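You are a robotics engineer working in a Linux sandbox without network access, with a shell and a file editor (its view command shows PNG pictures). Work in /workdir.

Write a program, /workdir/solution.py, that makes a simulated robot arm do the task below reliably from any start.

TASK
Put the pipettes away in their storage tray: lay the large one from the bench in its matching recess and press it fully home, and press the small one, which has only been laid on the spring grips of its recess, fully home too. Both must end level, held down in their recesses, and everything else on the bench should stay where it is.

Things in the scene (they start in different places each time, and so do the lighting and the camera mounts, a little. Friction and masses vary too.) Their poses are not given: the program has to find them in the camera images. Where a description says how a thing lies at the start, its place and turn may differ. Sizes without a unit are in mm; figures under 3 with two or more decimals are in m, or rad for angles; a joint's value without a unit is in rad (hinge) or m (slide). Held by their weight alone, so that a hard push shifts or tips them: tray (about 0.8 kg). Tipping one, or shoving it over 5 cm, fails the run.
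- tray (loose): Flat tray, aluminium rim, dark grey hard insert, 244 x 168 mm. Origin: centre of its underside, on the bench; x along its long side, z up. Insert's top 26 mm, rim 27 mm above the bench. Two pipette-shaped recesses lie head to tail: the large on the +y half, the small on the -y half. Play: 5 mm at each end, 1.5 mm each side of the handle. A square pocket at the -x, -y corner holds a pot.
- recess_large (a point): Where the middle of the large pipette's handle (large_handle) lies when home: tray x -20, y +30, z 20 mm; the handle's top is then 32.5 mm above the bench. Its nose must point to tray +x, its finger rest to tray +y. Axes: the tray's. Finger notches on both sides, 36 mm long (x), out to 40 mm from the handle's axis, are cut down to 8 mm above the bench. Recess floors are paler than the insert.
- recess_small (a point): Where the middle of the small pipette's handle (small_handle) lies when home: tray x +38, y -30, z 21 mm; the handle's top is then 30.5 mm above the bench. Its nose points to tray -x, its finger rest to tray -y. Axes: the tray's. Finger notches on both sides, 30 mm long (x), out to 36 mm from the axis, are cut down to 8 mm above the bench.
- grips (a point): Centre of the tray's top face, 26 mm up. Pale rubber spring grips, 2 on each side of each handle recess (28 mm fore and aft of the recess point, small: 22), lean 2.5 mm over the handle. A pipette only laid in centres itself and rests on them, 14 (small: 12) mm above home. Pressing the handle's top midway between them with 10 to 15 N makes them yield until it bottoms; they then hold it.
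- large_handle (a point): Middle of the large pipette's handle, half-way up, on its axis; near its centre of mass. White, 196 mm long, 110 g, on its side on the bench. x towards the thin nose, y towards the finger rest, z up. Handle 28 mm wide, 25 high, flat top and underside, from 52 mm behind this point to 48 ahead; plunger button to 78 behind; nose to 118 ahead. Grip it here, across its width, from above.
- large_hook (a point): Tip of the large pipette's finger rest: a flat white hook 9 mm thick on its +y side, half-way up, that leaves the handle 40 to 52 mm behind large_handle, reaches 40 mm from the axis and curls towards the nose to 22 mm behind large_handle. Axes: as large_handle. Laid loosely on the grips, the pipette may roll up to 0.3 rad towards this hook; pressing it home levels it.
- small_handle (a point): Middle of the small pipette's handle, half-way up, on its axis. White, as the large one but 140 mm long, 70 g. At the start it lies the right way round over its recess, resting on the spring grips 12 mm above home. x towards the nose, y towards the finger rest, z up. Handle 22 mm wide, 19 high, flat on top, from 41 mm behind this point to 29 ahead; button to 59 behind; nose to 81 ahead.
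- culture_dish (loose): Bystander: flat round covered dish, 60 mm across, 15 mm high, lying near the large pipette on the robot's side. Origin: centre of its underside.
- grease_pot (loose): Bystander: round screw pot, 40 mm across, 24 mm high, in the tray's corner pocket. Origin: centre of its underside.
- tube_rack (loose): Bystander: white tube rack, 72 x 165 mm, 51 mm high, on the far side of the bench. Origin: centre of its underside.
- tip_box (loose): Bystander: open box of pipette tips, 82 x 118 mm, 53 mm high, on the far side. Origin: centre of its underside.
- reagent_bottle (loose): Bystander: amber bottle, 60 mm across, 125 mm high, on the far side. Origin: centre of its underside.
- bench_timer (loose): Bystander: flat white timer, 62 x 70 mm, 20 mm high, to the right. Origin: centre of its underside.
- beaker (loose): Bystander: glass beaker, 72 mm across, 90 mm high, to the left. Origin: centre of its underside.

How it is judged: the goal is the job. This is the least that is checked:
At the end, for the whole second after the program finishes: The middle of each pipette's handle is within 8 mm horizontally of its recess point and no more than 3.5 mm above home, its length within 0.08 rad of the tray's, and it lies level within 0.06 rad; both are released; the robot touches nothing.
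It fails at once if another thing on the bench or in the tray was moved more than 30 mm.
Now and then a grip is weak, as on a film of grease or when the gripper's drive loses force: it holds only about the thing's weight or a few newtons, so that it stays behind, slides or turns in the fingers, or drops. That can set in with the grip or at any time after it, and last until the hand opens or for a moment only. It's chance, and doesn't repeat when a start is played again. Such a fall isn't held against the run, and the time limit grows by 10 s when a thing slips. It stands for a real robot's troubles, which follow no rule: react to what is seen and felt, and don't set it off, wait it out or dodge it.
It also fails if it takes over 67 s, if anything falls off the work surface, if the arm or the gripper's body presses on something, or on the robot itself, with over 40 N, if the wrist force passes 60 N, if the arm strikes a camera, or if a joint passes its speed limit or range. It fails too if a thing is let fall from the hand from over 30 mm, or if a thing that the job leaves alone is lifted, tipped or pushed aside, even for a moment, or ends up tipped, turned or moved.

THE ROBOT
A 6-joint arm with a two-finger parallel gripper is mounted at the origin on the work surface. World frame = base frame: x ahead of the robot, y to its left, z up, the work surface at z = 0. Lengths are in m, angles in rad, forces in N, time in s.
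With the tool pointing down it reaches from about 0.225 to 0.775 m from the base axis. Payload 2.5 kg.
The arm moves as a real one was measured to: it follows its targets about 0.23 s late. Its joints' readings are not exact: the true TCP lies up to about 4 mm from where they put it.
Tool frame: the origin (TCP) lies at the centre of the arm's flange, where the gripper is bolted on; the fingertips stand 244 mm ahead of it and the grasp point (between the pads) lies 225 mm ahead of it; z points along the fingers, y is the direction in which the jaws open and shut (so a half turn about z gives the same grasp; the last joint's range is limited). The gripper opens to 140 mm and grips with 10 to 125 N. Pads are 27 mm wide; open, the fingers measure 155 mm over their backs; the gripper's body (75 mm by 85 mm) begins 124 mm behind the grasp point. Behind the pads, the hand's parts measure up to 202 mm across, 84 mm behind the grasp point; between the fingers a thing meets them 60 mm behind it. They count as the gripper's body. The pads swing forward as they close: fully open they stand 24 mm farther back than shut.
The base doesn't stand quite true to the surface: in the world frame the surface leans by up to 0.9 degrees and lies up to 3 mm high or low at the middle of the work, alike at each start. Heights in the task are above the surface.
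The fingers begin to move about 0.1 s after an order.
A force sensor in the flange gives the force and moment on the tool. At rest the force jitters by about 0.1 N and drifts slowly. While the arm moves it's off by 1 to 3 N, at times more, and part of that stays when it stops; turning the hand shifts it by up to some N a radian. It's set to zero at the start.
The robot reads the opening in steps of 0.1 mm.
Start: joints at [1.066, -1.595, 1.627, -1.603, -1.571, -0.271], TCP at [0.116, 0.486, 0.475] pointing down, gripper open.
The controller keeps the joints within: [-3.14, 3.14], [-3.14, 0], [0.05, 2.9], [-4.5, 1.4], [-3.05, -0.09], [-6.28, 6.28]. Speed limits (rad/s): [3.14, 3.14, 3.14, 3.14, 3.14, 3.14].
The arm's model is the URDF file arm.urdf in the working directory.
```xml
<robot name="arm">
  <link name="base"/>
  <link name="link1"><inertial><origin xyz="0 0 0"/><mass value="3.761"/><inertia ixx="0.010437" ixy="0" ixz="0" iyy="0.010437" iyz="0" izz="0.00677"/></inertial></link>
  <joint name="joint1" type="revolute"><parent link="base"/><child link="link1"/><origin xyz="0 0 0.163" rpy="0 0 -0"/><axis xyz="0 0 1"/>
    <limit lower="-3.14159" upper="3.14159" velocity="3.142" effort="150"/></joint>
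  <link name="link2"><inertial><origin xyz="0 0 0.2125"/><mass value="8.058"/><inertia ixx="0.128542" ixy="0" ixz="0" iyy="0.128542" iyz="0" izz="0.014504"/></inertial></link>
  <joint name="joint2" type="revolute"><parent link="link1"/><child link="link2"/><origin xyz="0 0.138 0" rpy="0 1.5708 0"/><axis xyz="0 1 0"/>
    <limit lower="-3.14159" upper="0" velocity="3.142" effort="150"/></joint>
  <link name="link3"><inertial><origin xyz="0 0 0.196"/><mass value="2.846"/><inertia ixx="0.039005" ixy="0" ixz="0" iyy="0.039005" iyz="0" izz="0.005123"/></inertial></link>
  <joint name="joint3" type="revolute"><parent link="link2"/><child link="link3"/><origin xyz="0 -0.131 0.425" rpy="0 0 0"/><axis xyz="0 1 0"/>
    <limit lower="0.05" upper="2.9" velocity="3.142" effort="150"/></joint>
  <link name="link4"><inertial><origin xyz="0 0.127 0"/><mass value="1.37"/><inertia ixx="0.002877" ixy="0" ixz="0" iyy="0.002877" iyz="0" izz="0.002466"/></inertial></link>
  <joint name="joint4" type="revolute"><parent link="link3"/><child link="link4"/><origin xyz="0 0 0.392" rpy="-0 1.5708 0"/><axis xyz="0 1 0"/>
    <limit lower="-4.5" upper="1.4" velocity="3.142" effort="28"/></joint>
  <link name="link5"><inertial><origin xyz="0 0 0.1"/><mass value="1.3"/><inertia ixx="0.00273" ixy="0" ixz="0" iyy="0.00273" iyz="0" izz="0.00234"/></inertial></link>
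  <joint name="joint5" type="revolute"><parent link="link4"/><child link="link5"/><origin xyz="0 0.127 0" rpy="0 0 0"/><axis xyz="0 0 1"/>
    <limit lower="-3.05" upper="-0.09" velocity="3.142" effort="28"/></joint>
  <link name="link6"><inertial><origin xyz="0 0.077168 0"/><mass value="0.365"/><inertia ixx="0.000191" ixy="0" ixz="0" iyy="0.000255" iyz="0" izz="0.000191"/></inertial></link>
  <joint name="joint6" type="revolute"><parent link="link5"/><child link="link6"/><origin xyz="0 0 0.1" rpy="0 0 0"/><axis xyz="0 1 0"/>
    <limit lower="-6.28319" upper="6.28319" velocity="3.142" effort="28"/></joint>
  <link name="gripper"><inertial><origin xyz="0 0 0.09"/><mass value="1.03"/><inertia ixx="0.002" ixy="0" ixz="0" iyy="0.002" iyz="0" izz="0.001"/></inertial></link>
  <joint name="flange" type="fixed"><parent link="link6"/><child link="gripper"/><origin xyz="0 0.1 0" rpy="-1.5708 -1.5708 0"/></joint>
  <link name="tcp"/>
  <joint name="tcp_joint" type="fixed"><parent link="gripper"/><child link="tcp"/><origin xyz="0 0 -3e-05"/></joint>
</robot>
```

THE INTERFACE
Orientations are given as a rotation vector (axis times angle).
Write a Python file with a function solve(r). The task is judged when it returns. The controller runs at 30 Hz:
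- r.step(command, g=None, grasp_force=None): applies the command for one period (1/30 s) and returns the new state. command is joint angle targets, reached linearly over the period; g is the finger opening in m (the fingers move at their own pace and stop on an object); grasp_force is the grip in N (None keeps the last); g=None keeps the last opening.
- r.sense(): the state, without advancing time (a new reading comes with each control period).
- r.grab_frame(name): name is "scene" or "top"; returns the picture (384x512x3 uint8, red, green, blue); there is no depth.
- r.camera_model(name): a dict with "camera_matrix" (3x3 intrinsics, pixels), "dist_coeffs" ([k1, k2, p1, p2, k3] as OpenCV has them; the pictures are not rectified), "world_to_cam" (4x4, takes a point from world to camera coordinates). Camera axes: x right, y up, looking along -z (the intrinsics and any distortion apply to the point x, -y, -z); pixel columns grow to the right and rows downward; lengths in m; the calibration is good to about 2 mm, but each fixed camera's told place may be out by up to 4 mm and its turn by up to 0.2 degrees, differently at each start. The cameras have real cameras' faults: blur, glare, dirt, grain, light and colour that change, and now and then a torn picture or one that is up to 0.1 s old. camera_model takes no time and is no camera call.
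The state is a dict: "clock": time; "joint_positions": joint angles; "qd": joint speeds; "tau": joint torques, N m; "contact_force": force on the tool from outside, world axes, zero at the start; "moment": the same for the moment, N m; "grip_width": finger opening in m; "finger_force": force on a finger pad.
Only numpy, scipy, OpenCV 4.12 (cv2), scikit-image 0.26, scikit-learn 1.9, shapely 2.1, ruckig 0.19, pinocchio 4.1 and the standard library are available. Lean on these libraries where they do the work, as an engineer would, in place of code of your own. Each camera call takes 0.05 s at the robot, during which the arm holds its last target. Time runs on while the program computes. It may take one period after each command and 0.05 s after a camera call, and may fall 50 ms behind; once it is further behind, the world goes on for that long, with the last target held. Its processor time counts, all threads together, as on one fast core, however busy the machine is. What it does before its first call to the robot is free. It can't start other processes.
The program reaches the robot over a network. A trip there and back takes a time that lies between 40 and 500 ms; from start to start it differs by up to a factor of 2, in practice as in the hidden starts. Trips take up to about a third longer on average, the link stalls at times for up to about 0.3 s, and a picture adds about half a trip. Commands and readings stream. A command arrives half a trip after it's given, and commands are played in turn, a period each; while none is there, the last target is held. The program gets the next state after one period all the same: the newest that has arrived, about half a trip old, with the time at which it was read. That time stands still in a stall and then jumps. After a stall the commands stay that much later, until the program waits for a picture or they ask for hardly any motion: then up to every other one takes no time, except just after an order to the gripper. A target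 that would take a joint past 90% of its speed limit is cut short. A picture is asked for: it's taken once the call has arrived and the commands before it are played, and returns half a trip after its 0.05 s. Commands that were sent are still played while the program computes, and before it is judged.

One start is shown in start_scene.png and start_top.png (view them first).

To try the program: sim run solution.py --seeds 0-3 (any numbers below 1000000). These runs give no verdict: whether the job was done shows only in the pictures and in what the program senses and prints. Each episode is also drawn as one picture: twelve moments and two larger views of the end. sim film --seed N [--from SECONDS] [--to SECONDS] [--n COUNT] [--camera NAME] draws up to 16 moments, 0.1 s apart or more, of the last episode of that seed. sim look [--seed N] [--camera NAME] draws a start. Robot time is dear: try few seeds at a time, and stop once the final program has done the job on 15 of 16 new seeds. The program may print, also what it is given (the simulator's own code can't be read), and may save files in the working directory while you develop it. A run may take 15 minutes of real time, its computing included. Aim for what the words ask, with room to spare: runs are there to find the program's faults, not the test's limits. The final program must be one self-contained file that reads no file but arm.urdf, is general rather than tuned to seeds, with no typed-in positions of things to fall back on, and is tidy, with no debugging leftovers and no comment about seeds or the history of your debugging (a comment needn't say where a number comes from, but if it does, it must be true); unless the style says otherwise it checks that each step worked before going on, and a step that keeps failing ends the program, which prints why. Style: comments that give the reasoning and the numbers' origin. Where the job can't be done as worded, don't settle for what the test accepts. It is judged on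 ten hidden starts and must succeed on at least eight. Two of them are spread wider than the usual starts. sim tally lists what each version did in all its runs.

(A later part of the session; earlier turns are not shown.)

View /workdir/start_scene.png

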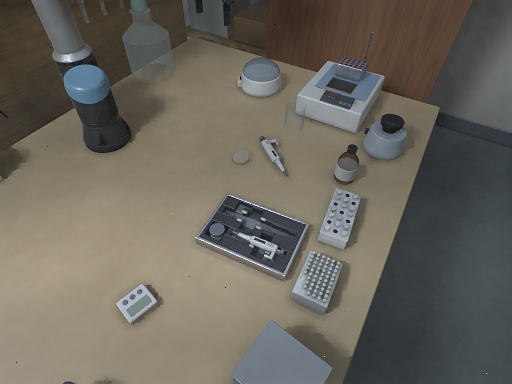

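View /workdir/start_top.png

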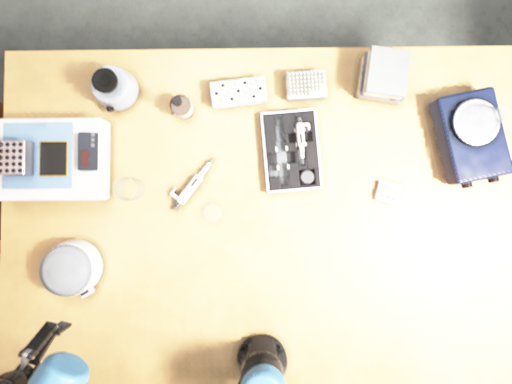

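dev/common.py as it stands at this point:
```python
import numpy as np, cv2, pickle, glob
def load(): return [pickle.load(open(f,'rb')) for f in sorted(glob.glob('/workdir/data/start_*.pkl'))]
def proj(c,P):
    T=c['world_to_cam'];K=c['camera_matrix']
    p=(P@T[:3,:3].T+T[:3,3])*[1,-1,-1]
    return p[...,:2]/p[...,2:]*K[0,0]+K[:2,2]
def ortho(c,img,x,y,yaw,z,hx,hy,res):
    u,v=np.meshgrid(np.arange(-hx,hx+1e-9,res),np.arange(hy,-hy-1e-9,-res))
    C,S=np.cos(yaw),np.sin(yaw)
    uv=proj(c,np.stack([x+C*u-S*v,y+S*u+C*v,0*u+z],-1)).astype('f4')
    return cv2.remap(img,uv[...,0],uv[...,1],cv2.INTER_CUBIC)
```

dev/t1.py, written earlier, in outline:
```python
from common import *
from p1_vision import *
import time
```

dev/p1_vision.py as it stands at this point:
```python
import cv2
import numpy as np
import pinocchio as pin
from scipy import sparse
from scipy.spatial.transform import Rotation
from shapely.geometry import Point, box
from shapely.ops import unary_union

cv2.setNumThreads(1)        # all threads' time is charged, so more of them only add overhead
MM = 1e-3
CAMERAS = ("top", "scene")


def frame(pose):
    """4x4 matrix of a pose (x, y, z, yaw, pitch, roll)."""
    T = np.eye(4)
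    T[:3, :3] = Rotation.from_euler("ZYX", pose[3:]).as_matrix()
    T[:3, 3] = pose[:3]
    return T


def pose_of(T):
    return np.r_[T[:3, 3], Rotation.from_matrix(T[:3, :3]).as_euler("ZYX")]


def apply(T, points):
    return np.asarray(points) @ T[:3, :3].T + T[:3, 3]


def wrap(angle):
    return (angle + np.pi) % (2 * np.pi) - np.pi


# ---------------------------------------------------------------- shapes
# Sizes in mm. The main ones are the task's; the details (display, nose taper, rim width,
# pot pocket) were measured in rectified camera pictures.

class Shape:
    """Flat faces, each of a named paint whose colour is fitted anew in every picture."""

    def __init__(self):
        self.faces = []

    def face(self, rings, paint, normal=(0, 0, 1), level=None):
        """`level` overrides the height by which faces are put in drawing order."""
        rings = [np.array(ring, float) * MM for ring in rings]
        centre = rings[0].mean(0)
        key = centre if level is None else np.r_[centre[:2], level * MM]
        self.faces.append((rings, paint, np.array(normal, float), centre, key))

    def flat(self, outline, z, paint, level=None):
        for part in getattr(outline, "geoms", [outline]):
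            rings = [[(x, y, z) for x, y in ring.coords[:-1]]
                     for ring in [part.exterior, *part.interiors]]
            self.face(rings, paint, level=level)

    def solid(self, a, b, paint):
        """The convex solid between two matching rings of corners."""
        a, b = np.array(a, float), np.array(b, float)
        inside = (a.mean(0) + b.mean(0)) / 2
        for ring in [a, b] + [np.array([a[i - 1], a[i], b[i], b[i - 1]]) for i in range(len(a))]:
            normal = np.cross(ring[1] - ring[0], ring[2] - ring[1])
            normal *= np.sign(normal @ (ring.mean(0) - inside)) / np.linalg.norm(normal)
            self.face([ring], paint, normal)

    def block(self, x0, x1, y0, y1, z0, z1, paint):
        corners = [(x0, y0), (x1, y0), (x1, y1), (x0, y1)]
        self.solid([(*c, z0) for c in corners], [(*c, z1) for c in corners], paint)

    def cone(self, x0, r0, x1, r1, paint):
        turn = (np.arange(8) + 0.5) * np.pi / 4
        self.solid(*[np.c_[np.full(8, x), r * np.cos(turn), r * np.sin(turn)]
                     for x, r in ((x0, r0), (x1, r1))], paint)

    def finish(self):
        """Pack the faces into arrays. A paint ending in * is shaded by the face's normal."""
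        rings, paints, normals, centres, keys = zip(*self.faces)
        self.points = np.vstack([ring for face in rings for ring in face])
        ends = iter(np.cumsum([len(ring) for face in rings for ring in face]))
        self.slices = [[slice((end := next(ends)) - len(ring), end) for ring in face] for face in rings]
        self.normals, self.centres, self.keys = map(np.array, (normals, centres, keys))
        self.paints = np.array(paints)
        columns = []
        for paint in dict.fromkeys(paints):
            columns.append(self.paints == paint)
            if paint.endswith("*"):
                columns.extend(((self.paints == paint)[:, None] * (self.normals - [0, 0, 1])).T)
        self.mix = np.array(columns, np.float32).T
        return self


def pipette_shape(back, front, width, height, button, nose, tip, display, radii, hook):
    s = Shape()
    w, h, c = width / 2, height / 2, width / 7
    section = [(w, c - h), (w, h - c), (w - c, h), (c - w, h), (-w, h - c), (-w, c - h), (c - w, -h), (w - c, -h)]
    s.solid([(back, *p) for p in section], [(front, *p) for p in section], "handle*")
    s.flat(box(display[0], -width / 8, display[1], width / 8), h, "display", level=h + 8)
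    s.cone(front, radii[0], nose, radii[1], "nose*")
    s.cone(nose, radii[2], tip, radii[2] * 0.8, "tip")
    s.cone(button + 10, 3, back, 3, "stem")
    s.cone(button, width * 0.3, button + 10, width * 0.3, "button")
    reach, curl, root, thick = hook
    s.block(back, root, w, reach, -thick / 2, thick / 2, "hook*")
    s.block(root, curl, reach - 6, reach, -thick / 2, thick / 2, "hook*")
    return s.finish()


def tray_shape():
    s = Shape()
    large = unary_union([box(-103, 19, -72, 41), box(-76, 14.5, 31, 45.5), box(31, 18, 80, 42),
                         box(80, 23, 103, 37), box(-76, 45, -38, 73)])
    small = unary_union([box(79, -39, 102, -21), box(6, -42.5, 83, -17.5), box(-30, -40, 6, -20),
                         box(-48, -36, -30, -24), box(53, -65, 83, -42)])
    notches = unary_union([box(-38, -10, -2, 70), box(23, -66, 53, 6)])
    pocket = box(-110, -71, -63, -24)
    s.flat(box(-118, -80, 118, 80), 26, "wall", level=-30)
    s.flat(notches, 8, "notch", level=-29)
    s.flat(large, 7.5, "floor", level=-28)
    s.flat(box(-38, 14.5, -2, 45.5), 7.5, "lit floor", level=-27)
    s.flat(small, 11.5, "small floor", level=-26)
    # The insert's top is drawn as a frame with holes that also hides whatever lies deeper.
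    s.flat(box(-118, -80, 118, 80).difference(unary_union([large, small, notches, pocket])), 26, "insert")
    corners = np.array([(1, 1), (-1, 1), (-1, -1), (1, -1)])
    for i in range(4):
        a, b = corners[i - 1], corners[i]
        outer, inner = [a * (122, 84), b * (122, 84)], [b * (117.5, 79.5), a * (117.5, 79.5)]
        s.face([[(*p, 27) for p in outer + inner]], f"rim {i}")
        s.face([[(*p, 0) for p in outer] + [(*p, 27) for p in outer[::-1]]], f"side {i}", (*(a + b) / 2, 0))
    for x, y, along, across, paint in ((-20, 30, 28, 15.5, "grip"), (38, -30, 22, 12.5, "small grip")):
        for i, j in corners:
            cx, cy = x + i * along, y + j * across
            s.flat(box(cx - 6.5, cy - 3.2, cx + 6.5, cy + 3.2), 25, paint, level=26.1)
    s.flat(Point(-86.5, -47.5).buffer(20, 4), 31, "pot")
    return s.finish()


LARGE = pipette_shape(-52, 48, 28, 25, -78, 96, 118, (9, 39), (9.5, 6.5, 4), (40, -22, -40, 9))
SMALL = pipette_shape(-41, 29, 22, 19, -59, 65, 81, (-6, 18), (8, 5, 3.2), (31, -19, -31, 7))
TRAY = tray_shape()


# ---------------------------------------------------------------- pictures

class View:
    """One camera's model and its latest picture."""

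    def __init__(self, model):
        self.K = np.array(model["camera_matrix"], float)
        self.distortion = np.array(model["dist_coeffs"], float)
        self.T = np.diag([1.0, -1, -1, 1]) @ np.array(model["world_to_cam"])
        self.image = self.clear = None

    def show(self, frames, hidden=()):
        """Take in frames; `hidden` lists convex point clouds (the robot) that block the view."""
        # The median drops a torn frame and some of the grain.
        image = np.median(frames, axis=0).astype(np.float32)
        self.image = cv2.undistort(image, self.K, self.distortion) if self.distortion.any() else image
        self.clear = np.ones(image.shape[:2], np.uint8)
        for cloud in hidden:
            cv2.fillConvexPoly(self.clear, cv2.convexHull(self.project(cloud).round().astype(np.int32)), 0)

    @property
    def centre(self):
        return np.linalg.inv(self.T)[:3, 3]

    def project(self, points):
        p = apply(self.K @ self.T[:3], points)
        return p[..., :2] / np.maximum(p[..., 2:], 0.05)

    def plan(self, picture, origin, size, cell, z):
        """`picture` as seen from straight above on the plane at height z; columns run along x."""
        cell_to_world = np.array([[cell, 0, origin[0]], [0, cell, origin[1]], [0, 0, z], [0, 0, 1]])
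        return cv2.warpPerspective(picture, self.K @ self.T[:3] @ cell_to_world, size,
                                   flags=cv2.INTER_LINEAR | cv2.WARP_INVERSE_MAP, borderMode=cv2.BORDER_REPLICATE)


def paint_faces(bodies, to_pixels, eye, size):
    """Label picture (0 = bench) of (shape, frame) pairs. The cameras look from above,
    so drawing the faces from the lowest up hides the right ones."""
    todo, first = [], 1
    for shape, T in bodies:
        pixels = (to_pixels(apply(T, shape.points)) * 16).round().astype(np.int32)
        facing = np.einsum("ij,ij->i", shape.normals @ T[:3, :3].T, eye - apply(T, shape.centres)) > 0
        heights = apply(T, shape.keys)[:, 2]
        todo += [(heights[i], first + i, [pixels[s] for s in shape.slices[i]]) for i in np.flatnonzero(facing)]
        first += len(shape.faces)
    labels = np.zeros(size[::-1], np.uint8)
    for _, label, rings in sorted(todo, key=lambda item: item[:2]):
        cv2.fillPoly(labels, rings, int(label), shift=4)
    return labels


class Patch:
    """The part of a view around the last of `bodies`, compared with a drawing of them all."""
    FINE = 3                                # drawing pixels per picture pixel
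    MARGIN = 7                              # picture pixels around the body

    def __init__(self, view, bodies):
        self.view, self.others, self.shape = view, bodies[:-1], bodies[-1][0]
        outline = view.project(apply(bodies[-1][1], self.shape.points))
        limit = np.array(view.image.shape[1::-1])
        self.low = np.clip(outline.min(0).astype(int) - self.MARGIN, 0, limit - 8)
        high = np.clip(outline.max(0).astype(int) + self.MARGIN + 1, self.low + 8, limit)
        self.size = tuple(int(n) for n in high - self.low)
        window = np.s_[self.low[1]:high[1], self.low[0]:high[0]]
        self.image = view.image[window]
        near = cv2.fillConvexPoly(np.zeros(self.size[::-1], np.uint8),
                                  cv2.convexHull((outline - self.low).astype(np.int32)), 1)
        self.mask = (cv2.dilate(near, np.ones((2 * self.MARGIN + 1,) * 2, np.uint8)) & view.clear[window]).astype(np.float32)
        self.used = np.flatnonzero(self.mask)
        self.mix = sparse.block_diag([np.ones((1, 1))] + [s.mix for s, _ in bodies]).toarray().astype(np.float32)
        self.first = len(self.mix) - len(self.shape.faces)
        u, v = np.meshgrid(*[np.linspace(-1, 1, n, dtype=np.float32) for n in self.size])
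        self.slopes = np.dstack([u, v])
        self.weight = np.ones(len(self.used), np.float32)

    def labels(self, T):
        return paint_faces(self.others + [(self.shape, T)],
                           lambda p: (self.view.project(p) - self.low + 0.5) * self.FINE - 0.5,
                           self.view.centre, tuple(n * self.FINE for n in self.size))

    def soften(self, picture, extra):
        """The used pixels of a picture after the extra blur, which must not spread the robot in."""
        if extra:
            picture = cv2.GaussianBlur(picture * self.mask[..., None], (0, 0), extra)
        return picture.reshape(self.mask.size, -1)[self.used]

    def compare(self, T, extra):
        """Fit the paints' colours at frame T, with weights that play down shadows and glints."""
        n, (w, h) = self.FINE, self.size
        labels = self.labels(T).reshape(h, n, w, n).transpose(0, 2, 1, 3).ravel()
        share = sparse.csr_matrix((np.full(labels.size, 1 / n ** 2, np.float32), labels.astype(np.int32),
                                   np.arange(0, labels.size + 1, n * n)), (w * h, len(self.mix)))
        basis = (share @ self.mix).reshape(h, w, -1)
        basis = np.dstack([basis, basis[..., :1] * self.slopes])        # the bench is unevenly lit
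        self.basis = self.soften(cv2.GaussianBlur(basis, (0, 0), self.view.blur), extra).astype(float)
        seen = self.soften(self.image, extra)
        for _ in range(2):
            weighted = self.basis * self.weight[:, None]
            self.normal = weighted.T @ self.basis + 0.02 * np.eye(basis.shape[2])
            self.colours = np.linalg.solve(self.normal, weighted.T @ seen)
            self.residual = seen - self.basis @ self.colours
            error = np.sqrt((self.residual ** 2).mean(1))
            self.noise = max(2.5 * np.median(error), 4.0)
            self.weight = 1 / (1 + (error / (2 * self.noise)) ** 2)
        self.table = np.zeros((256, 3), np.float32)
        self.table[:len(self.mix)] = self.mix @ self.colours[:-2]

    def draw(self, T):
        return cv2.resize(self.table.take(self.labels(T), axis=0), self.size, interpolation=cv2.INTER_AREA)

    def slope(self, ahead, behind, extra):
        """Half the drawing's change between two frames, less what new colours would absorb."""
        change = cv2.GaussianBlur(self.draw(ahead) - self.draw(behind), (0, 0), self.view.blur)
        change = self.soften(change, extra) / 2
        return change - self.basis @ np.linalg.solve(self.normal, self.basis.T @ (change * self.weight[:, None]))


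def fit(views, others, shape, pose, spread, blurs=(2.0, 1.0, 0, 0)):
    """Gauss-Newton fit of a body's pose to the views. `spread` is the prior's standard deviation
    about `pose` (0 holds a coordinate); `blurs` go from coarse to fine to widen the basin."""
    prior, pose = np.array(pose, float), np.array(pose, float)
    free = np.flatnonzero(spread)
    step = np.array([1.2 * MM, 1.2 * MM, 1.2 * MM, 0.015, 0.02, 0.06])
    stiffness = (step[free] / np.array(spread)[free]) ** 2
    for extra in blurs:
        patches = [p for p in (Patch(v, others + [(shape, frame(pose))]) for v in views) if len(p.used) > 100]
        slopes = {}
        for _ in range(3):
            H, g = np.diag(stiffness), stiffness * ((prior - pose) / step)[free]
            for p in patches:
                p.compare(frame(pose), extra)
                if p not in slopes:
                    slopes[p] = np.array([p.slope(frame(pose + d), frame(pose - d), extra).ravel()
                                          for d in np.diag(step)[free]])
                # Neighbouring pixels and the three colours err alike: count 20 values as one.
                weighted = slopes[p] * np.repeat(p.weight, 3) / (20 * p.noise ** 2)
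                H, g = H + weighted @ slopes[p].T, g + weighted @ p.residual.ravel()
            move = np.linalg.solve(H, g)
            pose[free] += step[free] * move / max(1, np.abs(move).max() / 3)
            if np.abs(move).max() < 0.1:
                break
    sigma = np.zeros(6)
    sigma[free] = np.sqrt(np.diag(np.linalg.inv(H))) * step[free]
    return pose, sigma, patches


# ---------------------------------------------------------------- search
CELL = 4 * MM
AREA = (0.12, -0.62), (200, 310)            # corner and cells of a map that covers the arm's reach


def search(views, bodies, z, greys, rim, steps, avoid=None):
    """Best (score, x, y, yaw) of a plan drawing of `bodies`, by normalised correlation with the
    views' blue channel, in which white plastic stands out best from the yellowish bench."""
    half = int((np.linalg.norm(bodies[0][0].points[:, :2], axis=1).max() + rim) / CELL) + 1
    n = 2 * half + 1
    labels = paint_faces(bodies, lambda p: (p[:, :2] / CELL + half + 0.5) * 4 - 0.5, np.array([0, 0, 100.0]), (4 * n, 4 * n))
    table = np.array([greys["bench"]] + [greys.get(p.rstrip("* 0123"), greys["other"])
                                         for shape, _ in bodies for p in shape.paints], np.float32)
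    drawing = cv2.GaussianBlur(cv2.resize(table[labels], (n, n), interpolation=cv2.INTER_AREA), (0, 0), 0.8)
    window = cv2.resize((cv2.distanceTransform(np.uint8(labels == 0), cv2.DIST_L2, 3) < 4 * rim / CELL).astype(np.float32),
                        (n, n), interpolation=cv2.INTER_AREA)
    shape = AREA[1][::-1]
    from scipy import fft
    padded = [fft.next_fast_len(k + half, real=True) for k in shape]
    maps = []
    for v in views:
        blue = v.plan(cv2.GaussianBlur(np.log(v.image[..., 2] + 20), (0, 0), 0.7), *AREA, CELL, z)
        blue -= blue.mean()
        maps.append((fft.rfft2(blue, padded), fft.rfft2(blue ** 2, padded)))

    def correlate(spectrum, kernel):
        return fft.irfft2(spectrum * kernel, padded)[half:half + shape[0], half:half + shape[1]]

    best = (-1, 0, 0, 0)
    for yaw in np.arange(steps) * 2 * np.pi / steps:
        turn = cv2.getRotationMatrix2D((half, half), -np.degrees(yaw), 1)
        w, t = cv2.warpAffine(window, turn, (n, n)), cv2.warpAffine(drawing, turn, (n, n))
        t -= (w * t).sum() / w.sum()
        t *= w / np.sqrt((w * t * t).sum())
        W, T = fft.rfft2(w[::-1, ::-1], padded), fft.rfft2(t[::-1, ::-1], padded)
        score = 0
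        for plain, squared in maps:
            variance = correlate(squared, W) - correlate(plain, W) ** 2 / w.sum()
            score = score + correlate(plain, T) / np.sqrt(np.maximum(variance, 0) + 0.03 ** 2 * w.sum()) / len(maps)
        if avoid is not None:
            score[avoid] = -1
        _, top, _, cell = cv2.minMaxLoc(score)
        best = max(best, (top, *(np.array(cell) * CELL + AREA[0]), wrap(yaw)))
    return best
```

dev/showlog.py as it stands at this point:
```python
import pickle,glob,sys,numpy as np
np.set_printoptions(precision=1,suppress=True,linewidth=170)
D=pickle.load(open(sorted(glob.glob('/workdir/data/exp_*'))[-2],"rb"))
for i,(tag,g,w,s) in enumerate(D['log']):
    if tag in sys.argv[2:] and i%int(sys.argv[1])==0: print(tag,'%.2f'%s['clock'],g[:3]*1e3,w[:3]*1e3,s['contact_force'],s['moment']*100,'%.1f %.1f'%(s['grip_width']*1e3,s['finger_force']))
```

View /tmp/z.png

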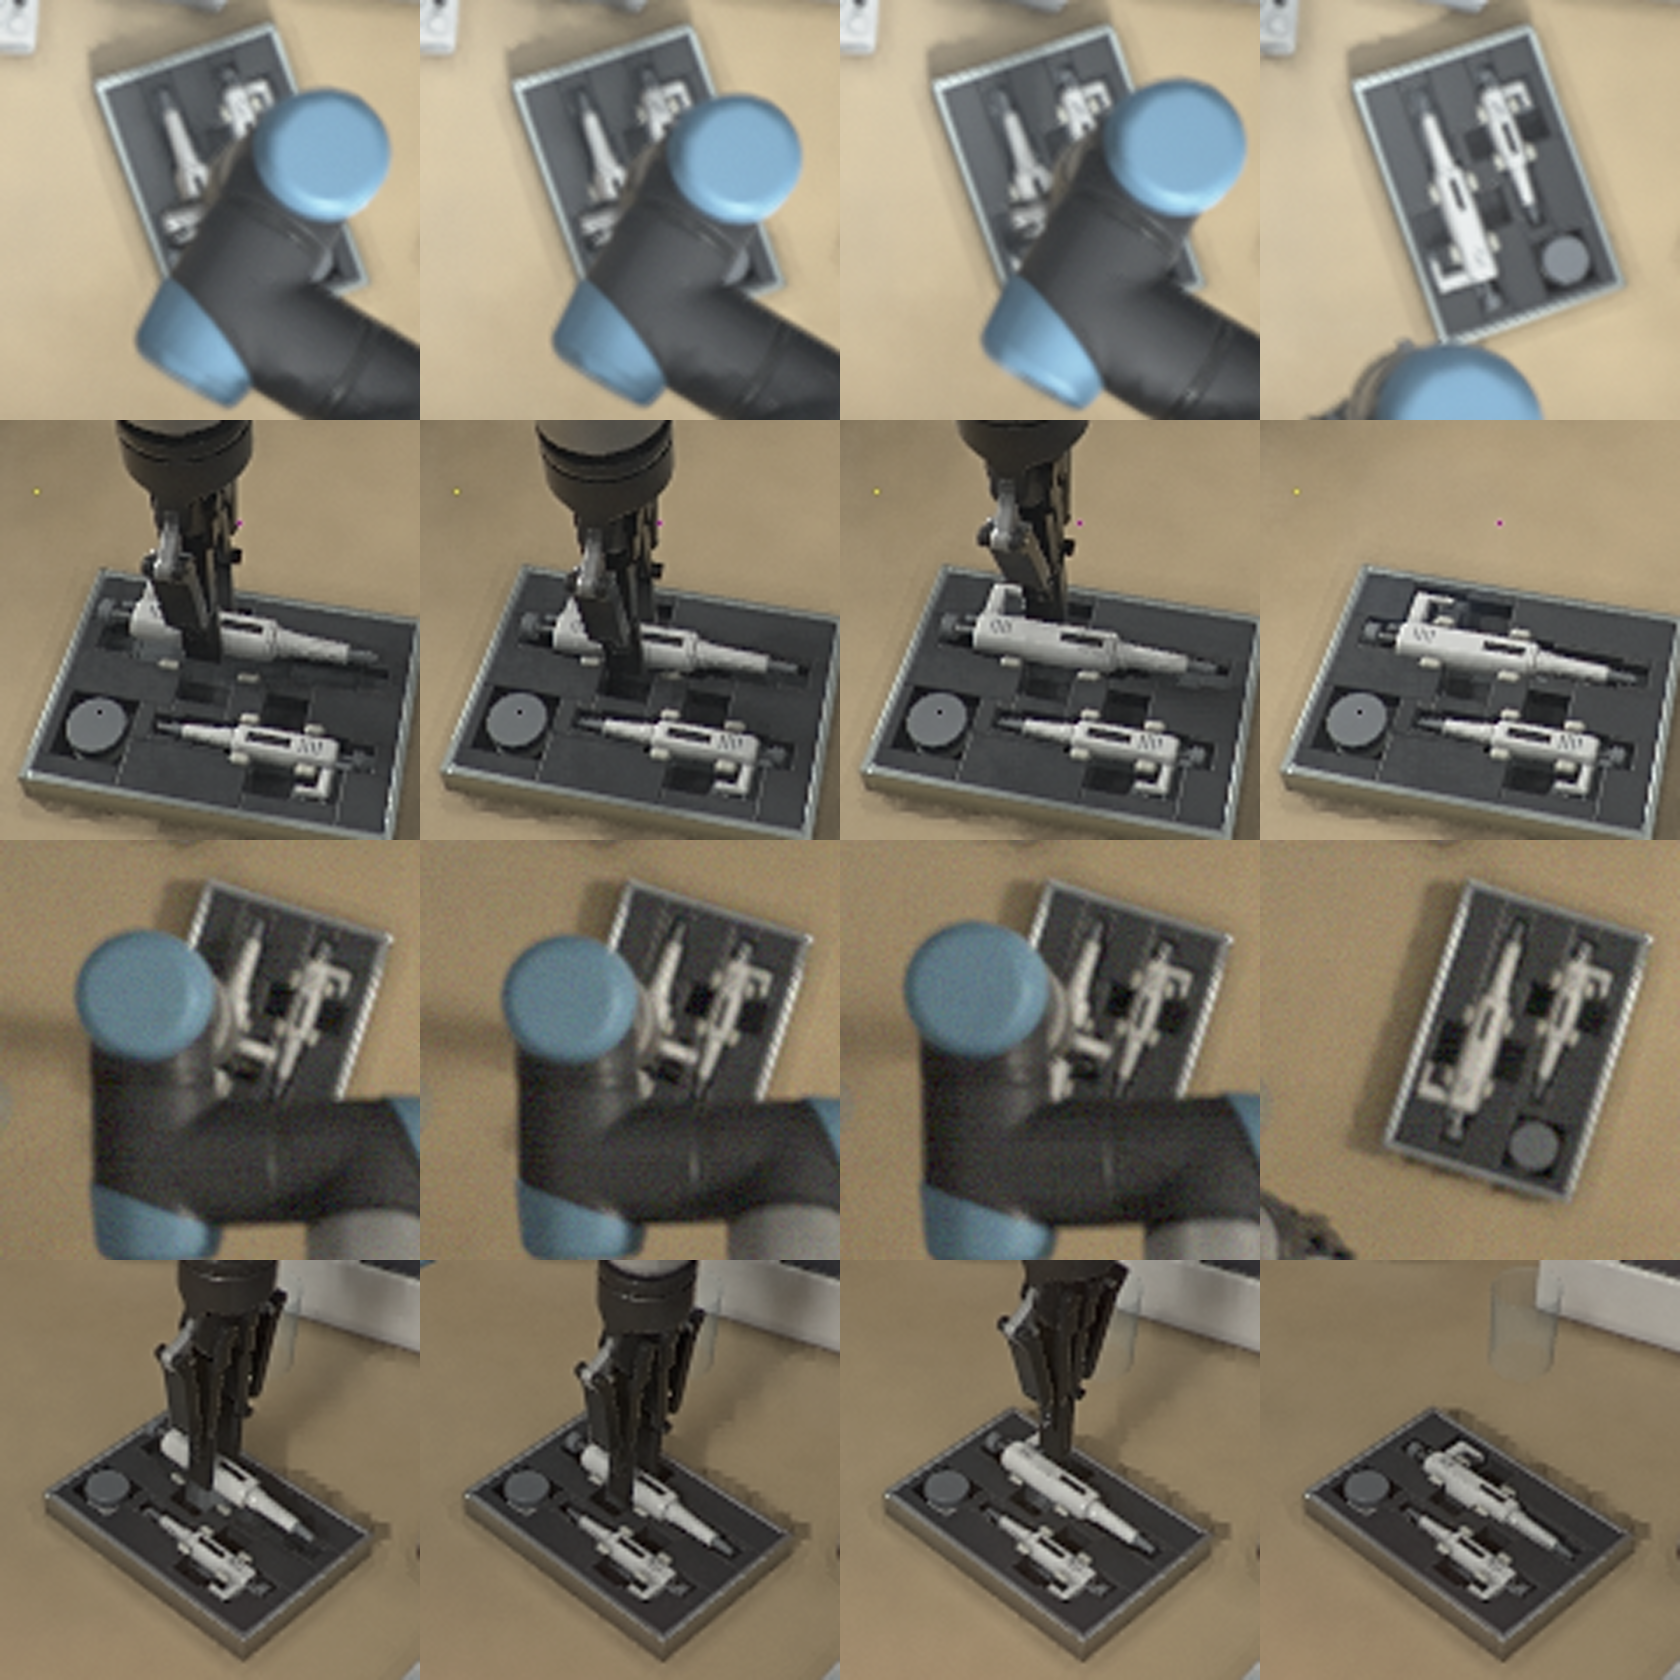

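```bash
cd /workdir/dev; cat > calib.py <<'E'
from common import *
import p1_vision as M
from p1_vision import *
from t1 import vis
np.set_printoptions(precision=1,suppress=True,linewidth=150)
pts=np.array([(.3,.2,-1.6),(.3,-.3,0),(.65,-.25,3.4),(.66,.08,2.4),(.57,-.17,2.3)])
print('plane',np.linalg.lstsq(np.c_[np.ones(5),pts[:,:2]],pts[:,2],rcond=None)[0])
BENCH=frame([0,0,-.004,0,-.010,-.0032])
src=open('p1_vision.py').read()
a,b=src.index('def pipette_shape'),src.index('# ---------------------------------------------------------------- pictures')
T=src[a:b]
for o,n in [("width / 7","width*{cham}/28"),("-width / 8","-{dw}"),("width / 8","{dw}"),("96, 118, (9, 39), (9.5, 6.5, 4), (40, -22, -40, 9)","{ln}, 118, ({ld0}, {ld1}), ({lr0}, {lr1}, {lr2}), (40, -22, -40, 9)"),
 ("65, 81, (-6, 18), (8, 5, 3.2), (31, -19, -31, 7)","{sn}, 81, ({sd0}, {sd1}), ({sr0}, {sr1}, {sr2}), ({sh0}, {sh1}, {sh2}, {sh3})"),("reach - 6","reach - {cw}"),
 ("117.5, 79.5","122-{rim}, 84-{rim}"),("28, 15.5,","28, {gy},"),("22, 12.5,","22, {gy}-3,"),("6.5, cy - 3.2","{gl}, cy - {gw}"),("6.5, cy + 3.2), 25","{gl}, cy + {gw}), {gz}"),("level=26.1","level=max(26.1,{gz})"),
 ("Point(-86.5, -47.5).buffer(20, 4), 31","Point({px}, {py}).buffer(20, 4), {pz}"),("box(-110, -71, -63, -24)","box({px}-{pk}, {py}-{pk}, {px}+{pk}, {py}+{pk})"),("width * 0.3","width*{br}/28"),("button + 10","button + {bl}")]:
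    assert o in T,o; T=T.replace(o,n)
T=T.replace('{i}','{{i}}')
P=dict(cham=4,dw=3.5,ln=96,ld0=9,ld1=39,lr0=9.5,lr1=6.5,lr2=4,sn=65,sd0=-6,sd1=18,sr0=8,sr1=5,sr2=3.2,sh0=31,sh1=-19,sh2=-31,sh3=7,cw=6,rim=4.5,gy=15.5,gl=6.5,gw=3.2,gz=26,px=-88,py=-50,pz=31,pk=23.5,br=8.4,bl=10)
def build(P):
    g=dict(vars(M)); exec(T.format(**P),g); return g['TRAY'],g['SMALL'],g['LARGE']
TR,SM,LG=build(P)
sets=[]
for D in load(): sets.append((D['cam'],D['fr'],0))
for f in sorted(glob.glob('/workdir/data/exp_*'))[1:]:
    D=pickle.load(open(f,'rb')); sets.append((D['cam'],D['looks'][-1][1],1))
items=[]
for cam,fr,end in sets:
    V=[View(cam[n]) for n in CAMERAS]
    for v,n,b in zip(V,CAMERAS,(1.0,.3)): v.show(fr[n]); v.blur=b; v.T=v.T@BENCH
    S=frame([.038,-.03,.021 if end else .033,np.pi,0,0])
    b=search(V[:1],[(TR,np.eye(4)),(SM,S)],.026,dict(bench=.6,other=0,rim=.7,handle=1.2,nose=1.2,hook=1.2,grip=.8,pot=.5,floor=.2),.012,60)
    l=None if end else search(V,[(LG,np.eye(4))],.018,dict(bench=0,other=-.1,handle=1,nose=1,hook=1,display=-.3),.014,72)
    items.append(dict(V=V,end=end,t=[np.array([*b[1:3],0,b[3],0,0])]*2,s=pose_of(S),l=np.array([-.02,.03,.02,0,0,0]) if end else [np.array([*l[1:3],.0125,l[3],0,0])]*2))
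def others(it,t,sh): return [(sh[1],frame(t)@frame(it['s']))]+([(sh[2],frame(t)@frame(it['l']))] if it['end'] else [])
def refit(sh,show):
    for it in items:
        for k,v in enumerate(it['V']):
            for bl in((1,),(0,),(0,)): it['t'][k]=fit([v],others(it,it['t'][k],sh),sh[0],it['t'][k],[.02,.02,0,.2,0,0],bl)[0]
            if not it['end']: it['l'][k]=fit([v],[],sh[2],it['l'][k],[.02,.02,0,.2,0,0])[0]
        import copy
        W=[copy.copy(v) for v in it['V']]
        for w,t in zip(W,it['t']): w.T=w.T@frame(t)
        free=fit(W,[(sh[0],np.eye(4))],sh[1],it['s'],[.005,.005,.01,.1,.1,.3],(1,0,0))[0]
        it['s']=fit(W,[(sh[0],np.eye(4))],sh[1],it['s'],[.005,.0005,0,.02,0,0 if it['end'] else .2],(1,0,0))[0]
        if it['end']:
            fl=fit(W,[(sh[0],np.eye(4))],sh[2],it['l'],[.005,.005,.01,.1,.1,.3],(1,0,0))[0]
            it['l']=fit(W,[(sh[0],np.eye(4))],sh[2],it['l'],[.005,.0005,0,.02,0,0],(1,0,0))[0]
        else: fl=it['l'][1]-it['l'][0]
        free[3]=wrap(free[3]-np.pi)
        if show: print('dtray',(it['t'][1]-it['t'][0])[[0,1,3]]*1e3,'large',fl*1e3,'small',free*1e3,[v.blur for v in it['V']])
def cost1(it,k,sh):
    v=it['V'][k]; t=it['t'][k]; c=0
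    for B in [others(it,t,sh)+[(sh[0],frame(t))]]+([] if it['end'] else [[(sh[2],frame(it['l'][k]))]]):
        p=Patch(v,B); p.compare(B[-1][1],0); e=(p.residual**2).mean(1); c+=np.log1p(e/25**2).mean()*(4 if len(B)>1 else 1)
    return c
def cost(P):
    sh=build(P); return sum(cost1(it,k,sh) for it in items for k in (0,1))
for sweep in range(3):
    refit(build(P),1); sh=build(P)
    for it in items:
        for k,v in enumerate(it['V']):
            cs=[]
            for v.blur in (B:=(.2,.4,.6,.8,1,1.2,1.4)): cs.append(cost1(it,k,sh))
            v.blur=B[np.argmin(cs)]
    c=cost(P)
    for k in P:
        for d in (1,-1):
            moved=False
            while (c2:=cost({**P,k:P[k]+d*(1 if sweep<1 else .5)}))<c: c=c2;P[k]+=d*(1 if sweep<1 else .5);moved=True
            if moved: break
    print(c,P,flush=True)
refit(build(P),1)
E
time OMP_NUM_THREADS=1 python calib.py
```

```text
plane [-4.  10.1 -3.2]
dtray [-0.8  1.3  0.3] large [ 4.1 -3.1  0.   1.   0.   0. ] small [ 36.3 -29.3  30.4  -4.1  -6.4  13.1] [1.0, 0.3]
dtray [-4.7  2.2 -2.1] large [-1.  -5.4  0.   9.   0.   0. ] small [ 38.  -28.5  28.3  -9.2  -1.1 205. ] [1.0, 0.3]
dtray [ 4.5 -6.8  2.4] large [ 3.6 -9.4  0.   0.8  0.   0. ] small [ 37.  -31.   30.7 -12.4  13.3  57.8] [1.0, 0.3]
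dtray [-4.   1.   4.4] large [-5.9 -1.6  0.   7.3  0.   0. ] small [ 38.6 -29.6  30.5  -0.3 -16.9  26.2] [1.0, 0.3]
dtray [-0.8  3.9  6.4] large [  2.7   0.4   0.  -12.4   0.    0. ] small [ 38.6 -28.   29.7 -21.5  25.  105.6] [1.0, 0.3]
dtray [ 1.7 -3.8  5.5] large [ 3.3 -6.1  0.  23.   0.   0. ] small [ 39.2 -29.9  31.8  -4.  -34.4  42. ] [1.0, 0.3]
dtray [ 3.1 -3.8 10.3] large [-23.2  28.9  15.5  -9.   -8.3 -71.7] small [ 38.2 -31.4  16.8 -12.8  18.9 -34.4] [1.0, 0.3]
dtray [-3.8  1.8 -0.9] large [ -19.    31.3   18.7    1.1   14.5 -116.1] small [ 39.3 -28.2  18.2  -9.2  -7.2  65.9] [1.0, 0.3]
17.21199122070802 {'cham': 6, 'dw': 0.5, 'ln': 96, 'ld0': 9, 'ld1': 38, 'lr0': 10.5, 'lr1': 7.5, 'lr2': 11, 'sn': 64, 'sd0': -8, 'sd1': 18, 'sr0': 6, 'sr1': 4, 'sr2': 1.2000000000000002, 'sh0': 29, 'sh1': -19, 'sh2': -34, 'sh3': 6, 'cw': 5, 'rim': 5.5, 'gy': 15.5, 'gl': 5.5, 'gw': 3.2, 'gz': 27, 'px': -83, 'py': -40, 'pz': 30, 'pk': 23.5, 'br': 10.4, 'bl': 12}
dtray [-0.   1.2 -0.5] large [ 5.5 -2.9  0.   4.1  0.   0. ] small [ 36.8 -29.7  33.   -7.1  16.7  -9.9] [1, 0.8]
dtray [-4.6  1.4  4.4] large [ -0.9  -4.6   0.  -12.1   0.    0. ] small [ 37.6 -28.6  30.6   6.9  -7.1  52.3] [1.2, 0.8]
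dtray [ 5.3 -8.1  1.2] large [  2.7 -12.2   0.   28.1   0.    0. ] small [  36.8  -29.5   32.2   -8.2   14.  -111.7] [1, 0.8]
dtray [-6.3  1.2  2.7] large [-5.4 -2.6  0.   9.3  0.   0. ] small [ 39.4 -29.3  30.8   1.4 -15.5  38.1] [1, 0.8]
dtray [-1.   3.7  6.4] large [  3.    0.3   0.  -12.1   0.    0. ] small [ 38.  -28.8  31.8   2.  -13.4  68.7] [1, 0.6]
dtray [ 2.2 -4.2  2. ] large [ 3.5 -6.1  0.  27.7  0.   0. ] small [ 39.7 -30.7  34.6 -17.    5.4  19.1] [1.2, 0.8]
dtray [ 5.3 -8.4 -0.3] large [-23.   29.1  18.8 -12.1  18.1 -68.8] small [ 37.3 -30.   22.4 -27.2  10.1 -24.9] [0.8, 1.2]
dtray [-4.4  1.5 -1.6] large [-19.   31.5  19.3   0.5  28.2 -91.2] small [ 39.2 -28.9  20.2 -10.  -19.2  25.9] [0.8, 0.6]
16.04532478124713 {'cham': 6.5, 'dw': 1.5, 'ln': 97.0, 'ld0': 9.5, 'ld1': 37.5, 'lr0': 11.0, 'lr1': 8.0, 'lr2': 10.5, 'sn': 63.0, 'sd0': -8.5, 'sd1': 18.5, 'sr0': 6, 'sr1': 4.5, 'sr2': 1.2000000000000002, 'sh0': 29, 'sh1': -20.0, 'sh2': -34, 'sh3': 6, 'cw': 4.5, 'rim': 6.0, 'gy': 15.5, 'gl': 6.0, 'gw': 3.2, 'gz': 27, 'px': -83, 'py': -39.5, 'pz': 31.0, 'pk': 24.0, 'br': 10.9, 'bl': 16.0}
dtray [-0.1  1.1  1.9] large [ 5.3 -3.2  0.  -0.8  0.   0. ] small [ 36.7 -29.8  33.7   0.7  -4.8  10.6] [1, 0.6]
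dtray [-4.8  1.4  2.1] large [ -0.5  -5.5   0.  -11.5   0.    0. ] small [ 37.9 -28.5  30.9  -2.1  10.8  29.9] [1, 0.6]
dtray [ 5.  -8.2  1.7] large [  2.4 -12.    0.   30.    0.    0. ] small [ 36.3 -29.8  32.2  -3.7   8.1 -55.1] [0.8, 0.6]
dtray [-6.7  0.8  2.2] large [-6.2 -1.4  0.   1.5  0.   0. ] small [ 39.1 -29.4  32.6  16.2 -30.2   1.3] [0.8, 0.6]
dtray [-1.1  3.9  9.2] large [ 3.9  0.5  0.  -8.   0.   0. ] small [ 37.9 -28.3  31.6  -0.1   2.8  21.6] [0.8, 0.4]
dtray [ 2.2 -4.3  3.2] large [ 3.8 -6.   0.  42.3  0.   0. ] small [ 39.7 -31.   35.1 -16.4  18.2  62.2] [1, 0.6]
dtray [ 5.2 -8.6  1.4] large [-23.1  29.5  19.6 -10.9  -6.8 -53. ] small [ 36.7 -30.4  21.2 -27.9  10.9  68. ] [0.8, 0.6]
dtray [-4.9  1.5 -1.5] large [-19.3  31.5  19.  -11.6   2.2 -75.1] small [ 38.5 -28.9  20.8  -8.9  -9.6  31.3] [0.8, 0.4]
15.961705551043936 {'cham': 6.0, 'dw': 1.5, 'ln': 97.0, 'ld0': 10.0, 'ld1': 37.5, 'lr0': 11.0, 'lr1': 8.5, 'lr2': 12.5, 'sn': 63.0, 'sd0': -9.5, 'sd1': 18.5, 'sr0': 6, 'sr1': 4.5, 'sr2': 1.2000000000000002, 'sh0': 29, 'sh1': -20.0, 'sh2': -33.5, 'sh3': 5.5, 'cw': 4.5, 'rim': 6.0, 'gy': 15.5, 'gl': 6.5, 'gw': 3.2, 'gz': 27.5, 'px': -83, 'py': -39.5, 'pz': 31.0, 'pk': 24.0, 'br': 10.9, 'bl': 16.5}
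dtray [-0.   1.2  4.6] large [ 5.8 -3.3  0.  31.5  0.   0. ] small [ 36.7 -29.8  33.3  -4.5   1.6  36.5] [0.8, 0.6]
dtray [-4.7  1.5  0. ] large [  0.6  -5.6   0.  -25.5   0.    0. ] small [ 37.4 -28.5  30.4   3.9 -21.6  59.2] [1, 0.4]
dtray [ 5.1 -8.5  1.5] large [  1.8 -12.1   0.   52.8   0.    0. ] small [ 36.3 -30.   32.1  -4.7  -8.  -13.8] [0.8, 0.6]
dtray [-6.3  0.9  2.8] large [-5.8 -2.1  0.   1.9  0.   0. ] small [ 39.6 -29.8  33.2   1.9 -11.9  -9.1] [0.8, 0.6]
dtray [-1.4  3.8  7.7] large [ 3.9  1.1  0.  -0.7  0.   0. ] small [ 37.5 -28.3  31.1   5.6 -23.2  58.5] [0.8, 0.4]
dtray [ 2.  -4.1  5.7] large [ 3.5 -6.7  0.  36.2  0.   0. ] small [ 39.1 -30.4  34.1 -11.8   5.7  24.2] [1, 0.6]
dtray [ 5.2 -8.6  0.9] large [-23.1  29.4  19.8 -10.6  -4.7 -45.7] small [ 36.4 -30.3  21.3  -6.6 -36.5  50. ] [0.6, 0.6]
dtray [-4.5  1.4 -1.9] large [-19.   31.7  18.7  13.6  38.5 -75.9] small [ 38.5 -28.8  19.9  -3.8 -21.7 118. ] [0.8, 0.4]

real	1m48.252s
user	1m32.107s
sys	0m15.949s
```

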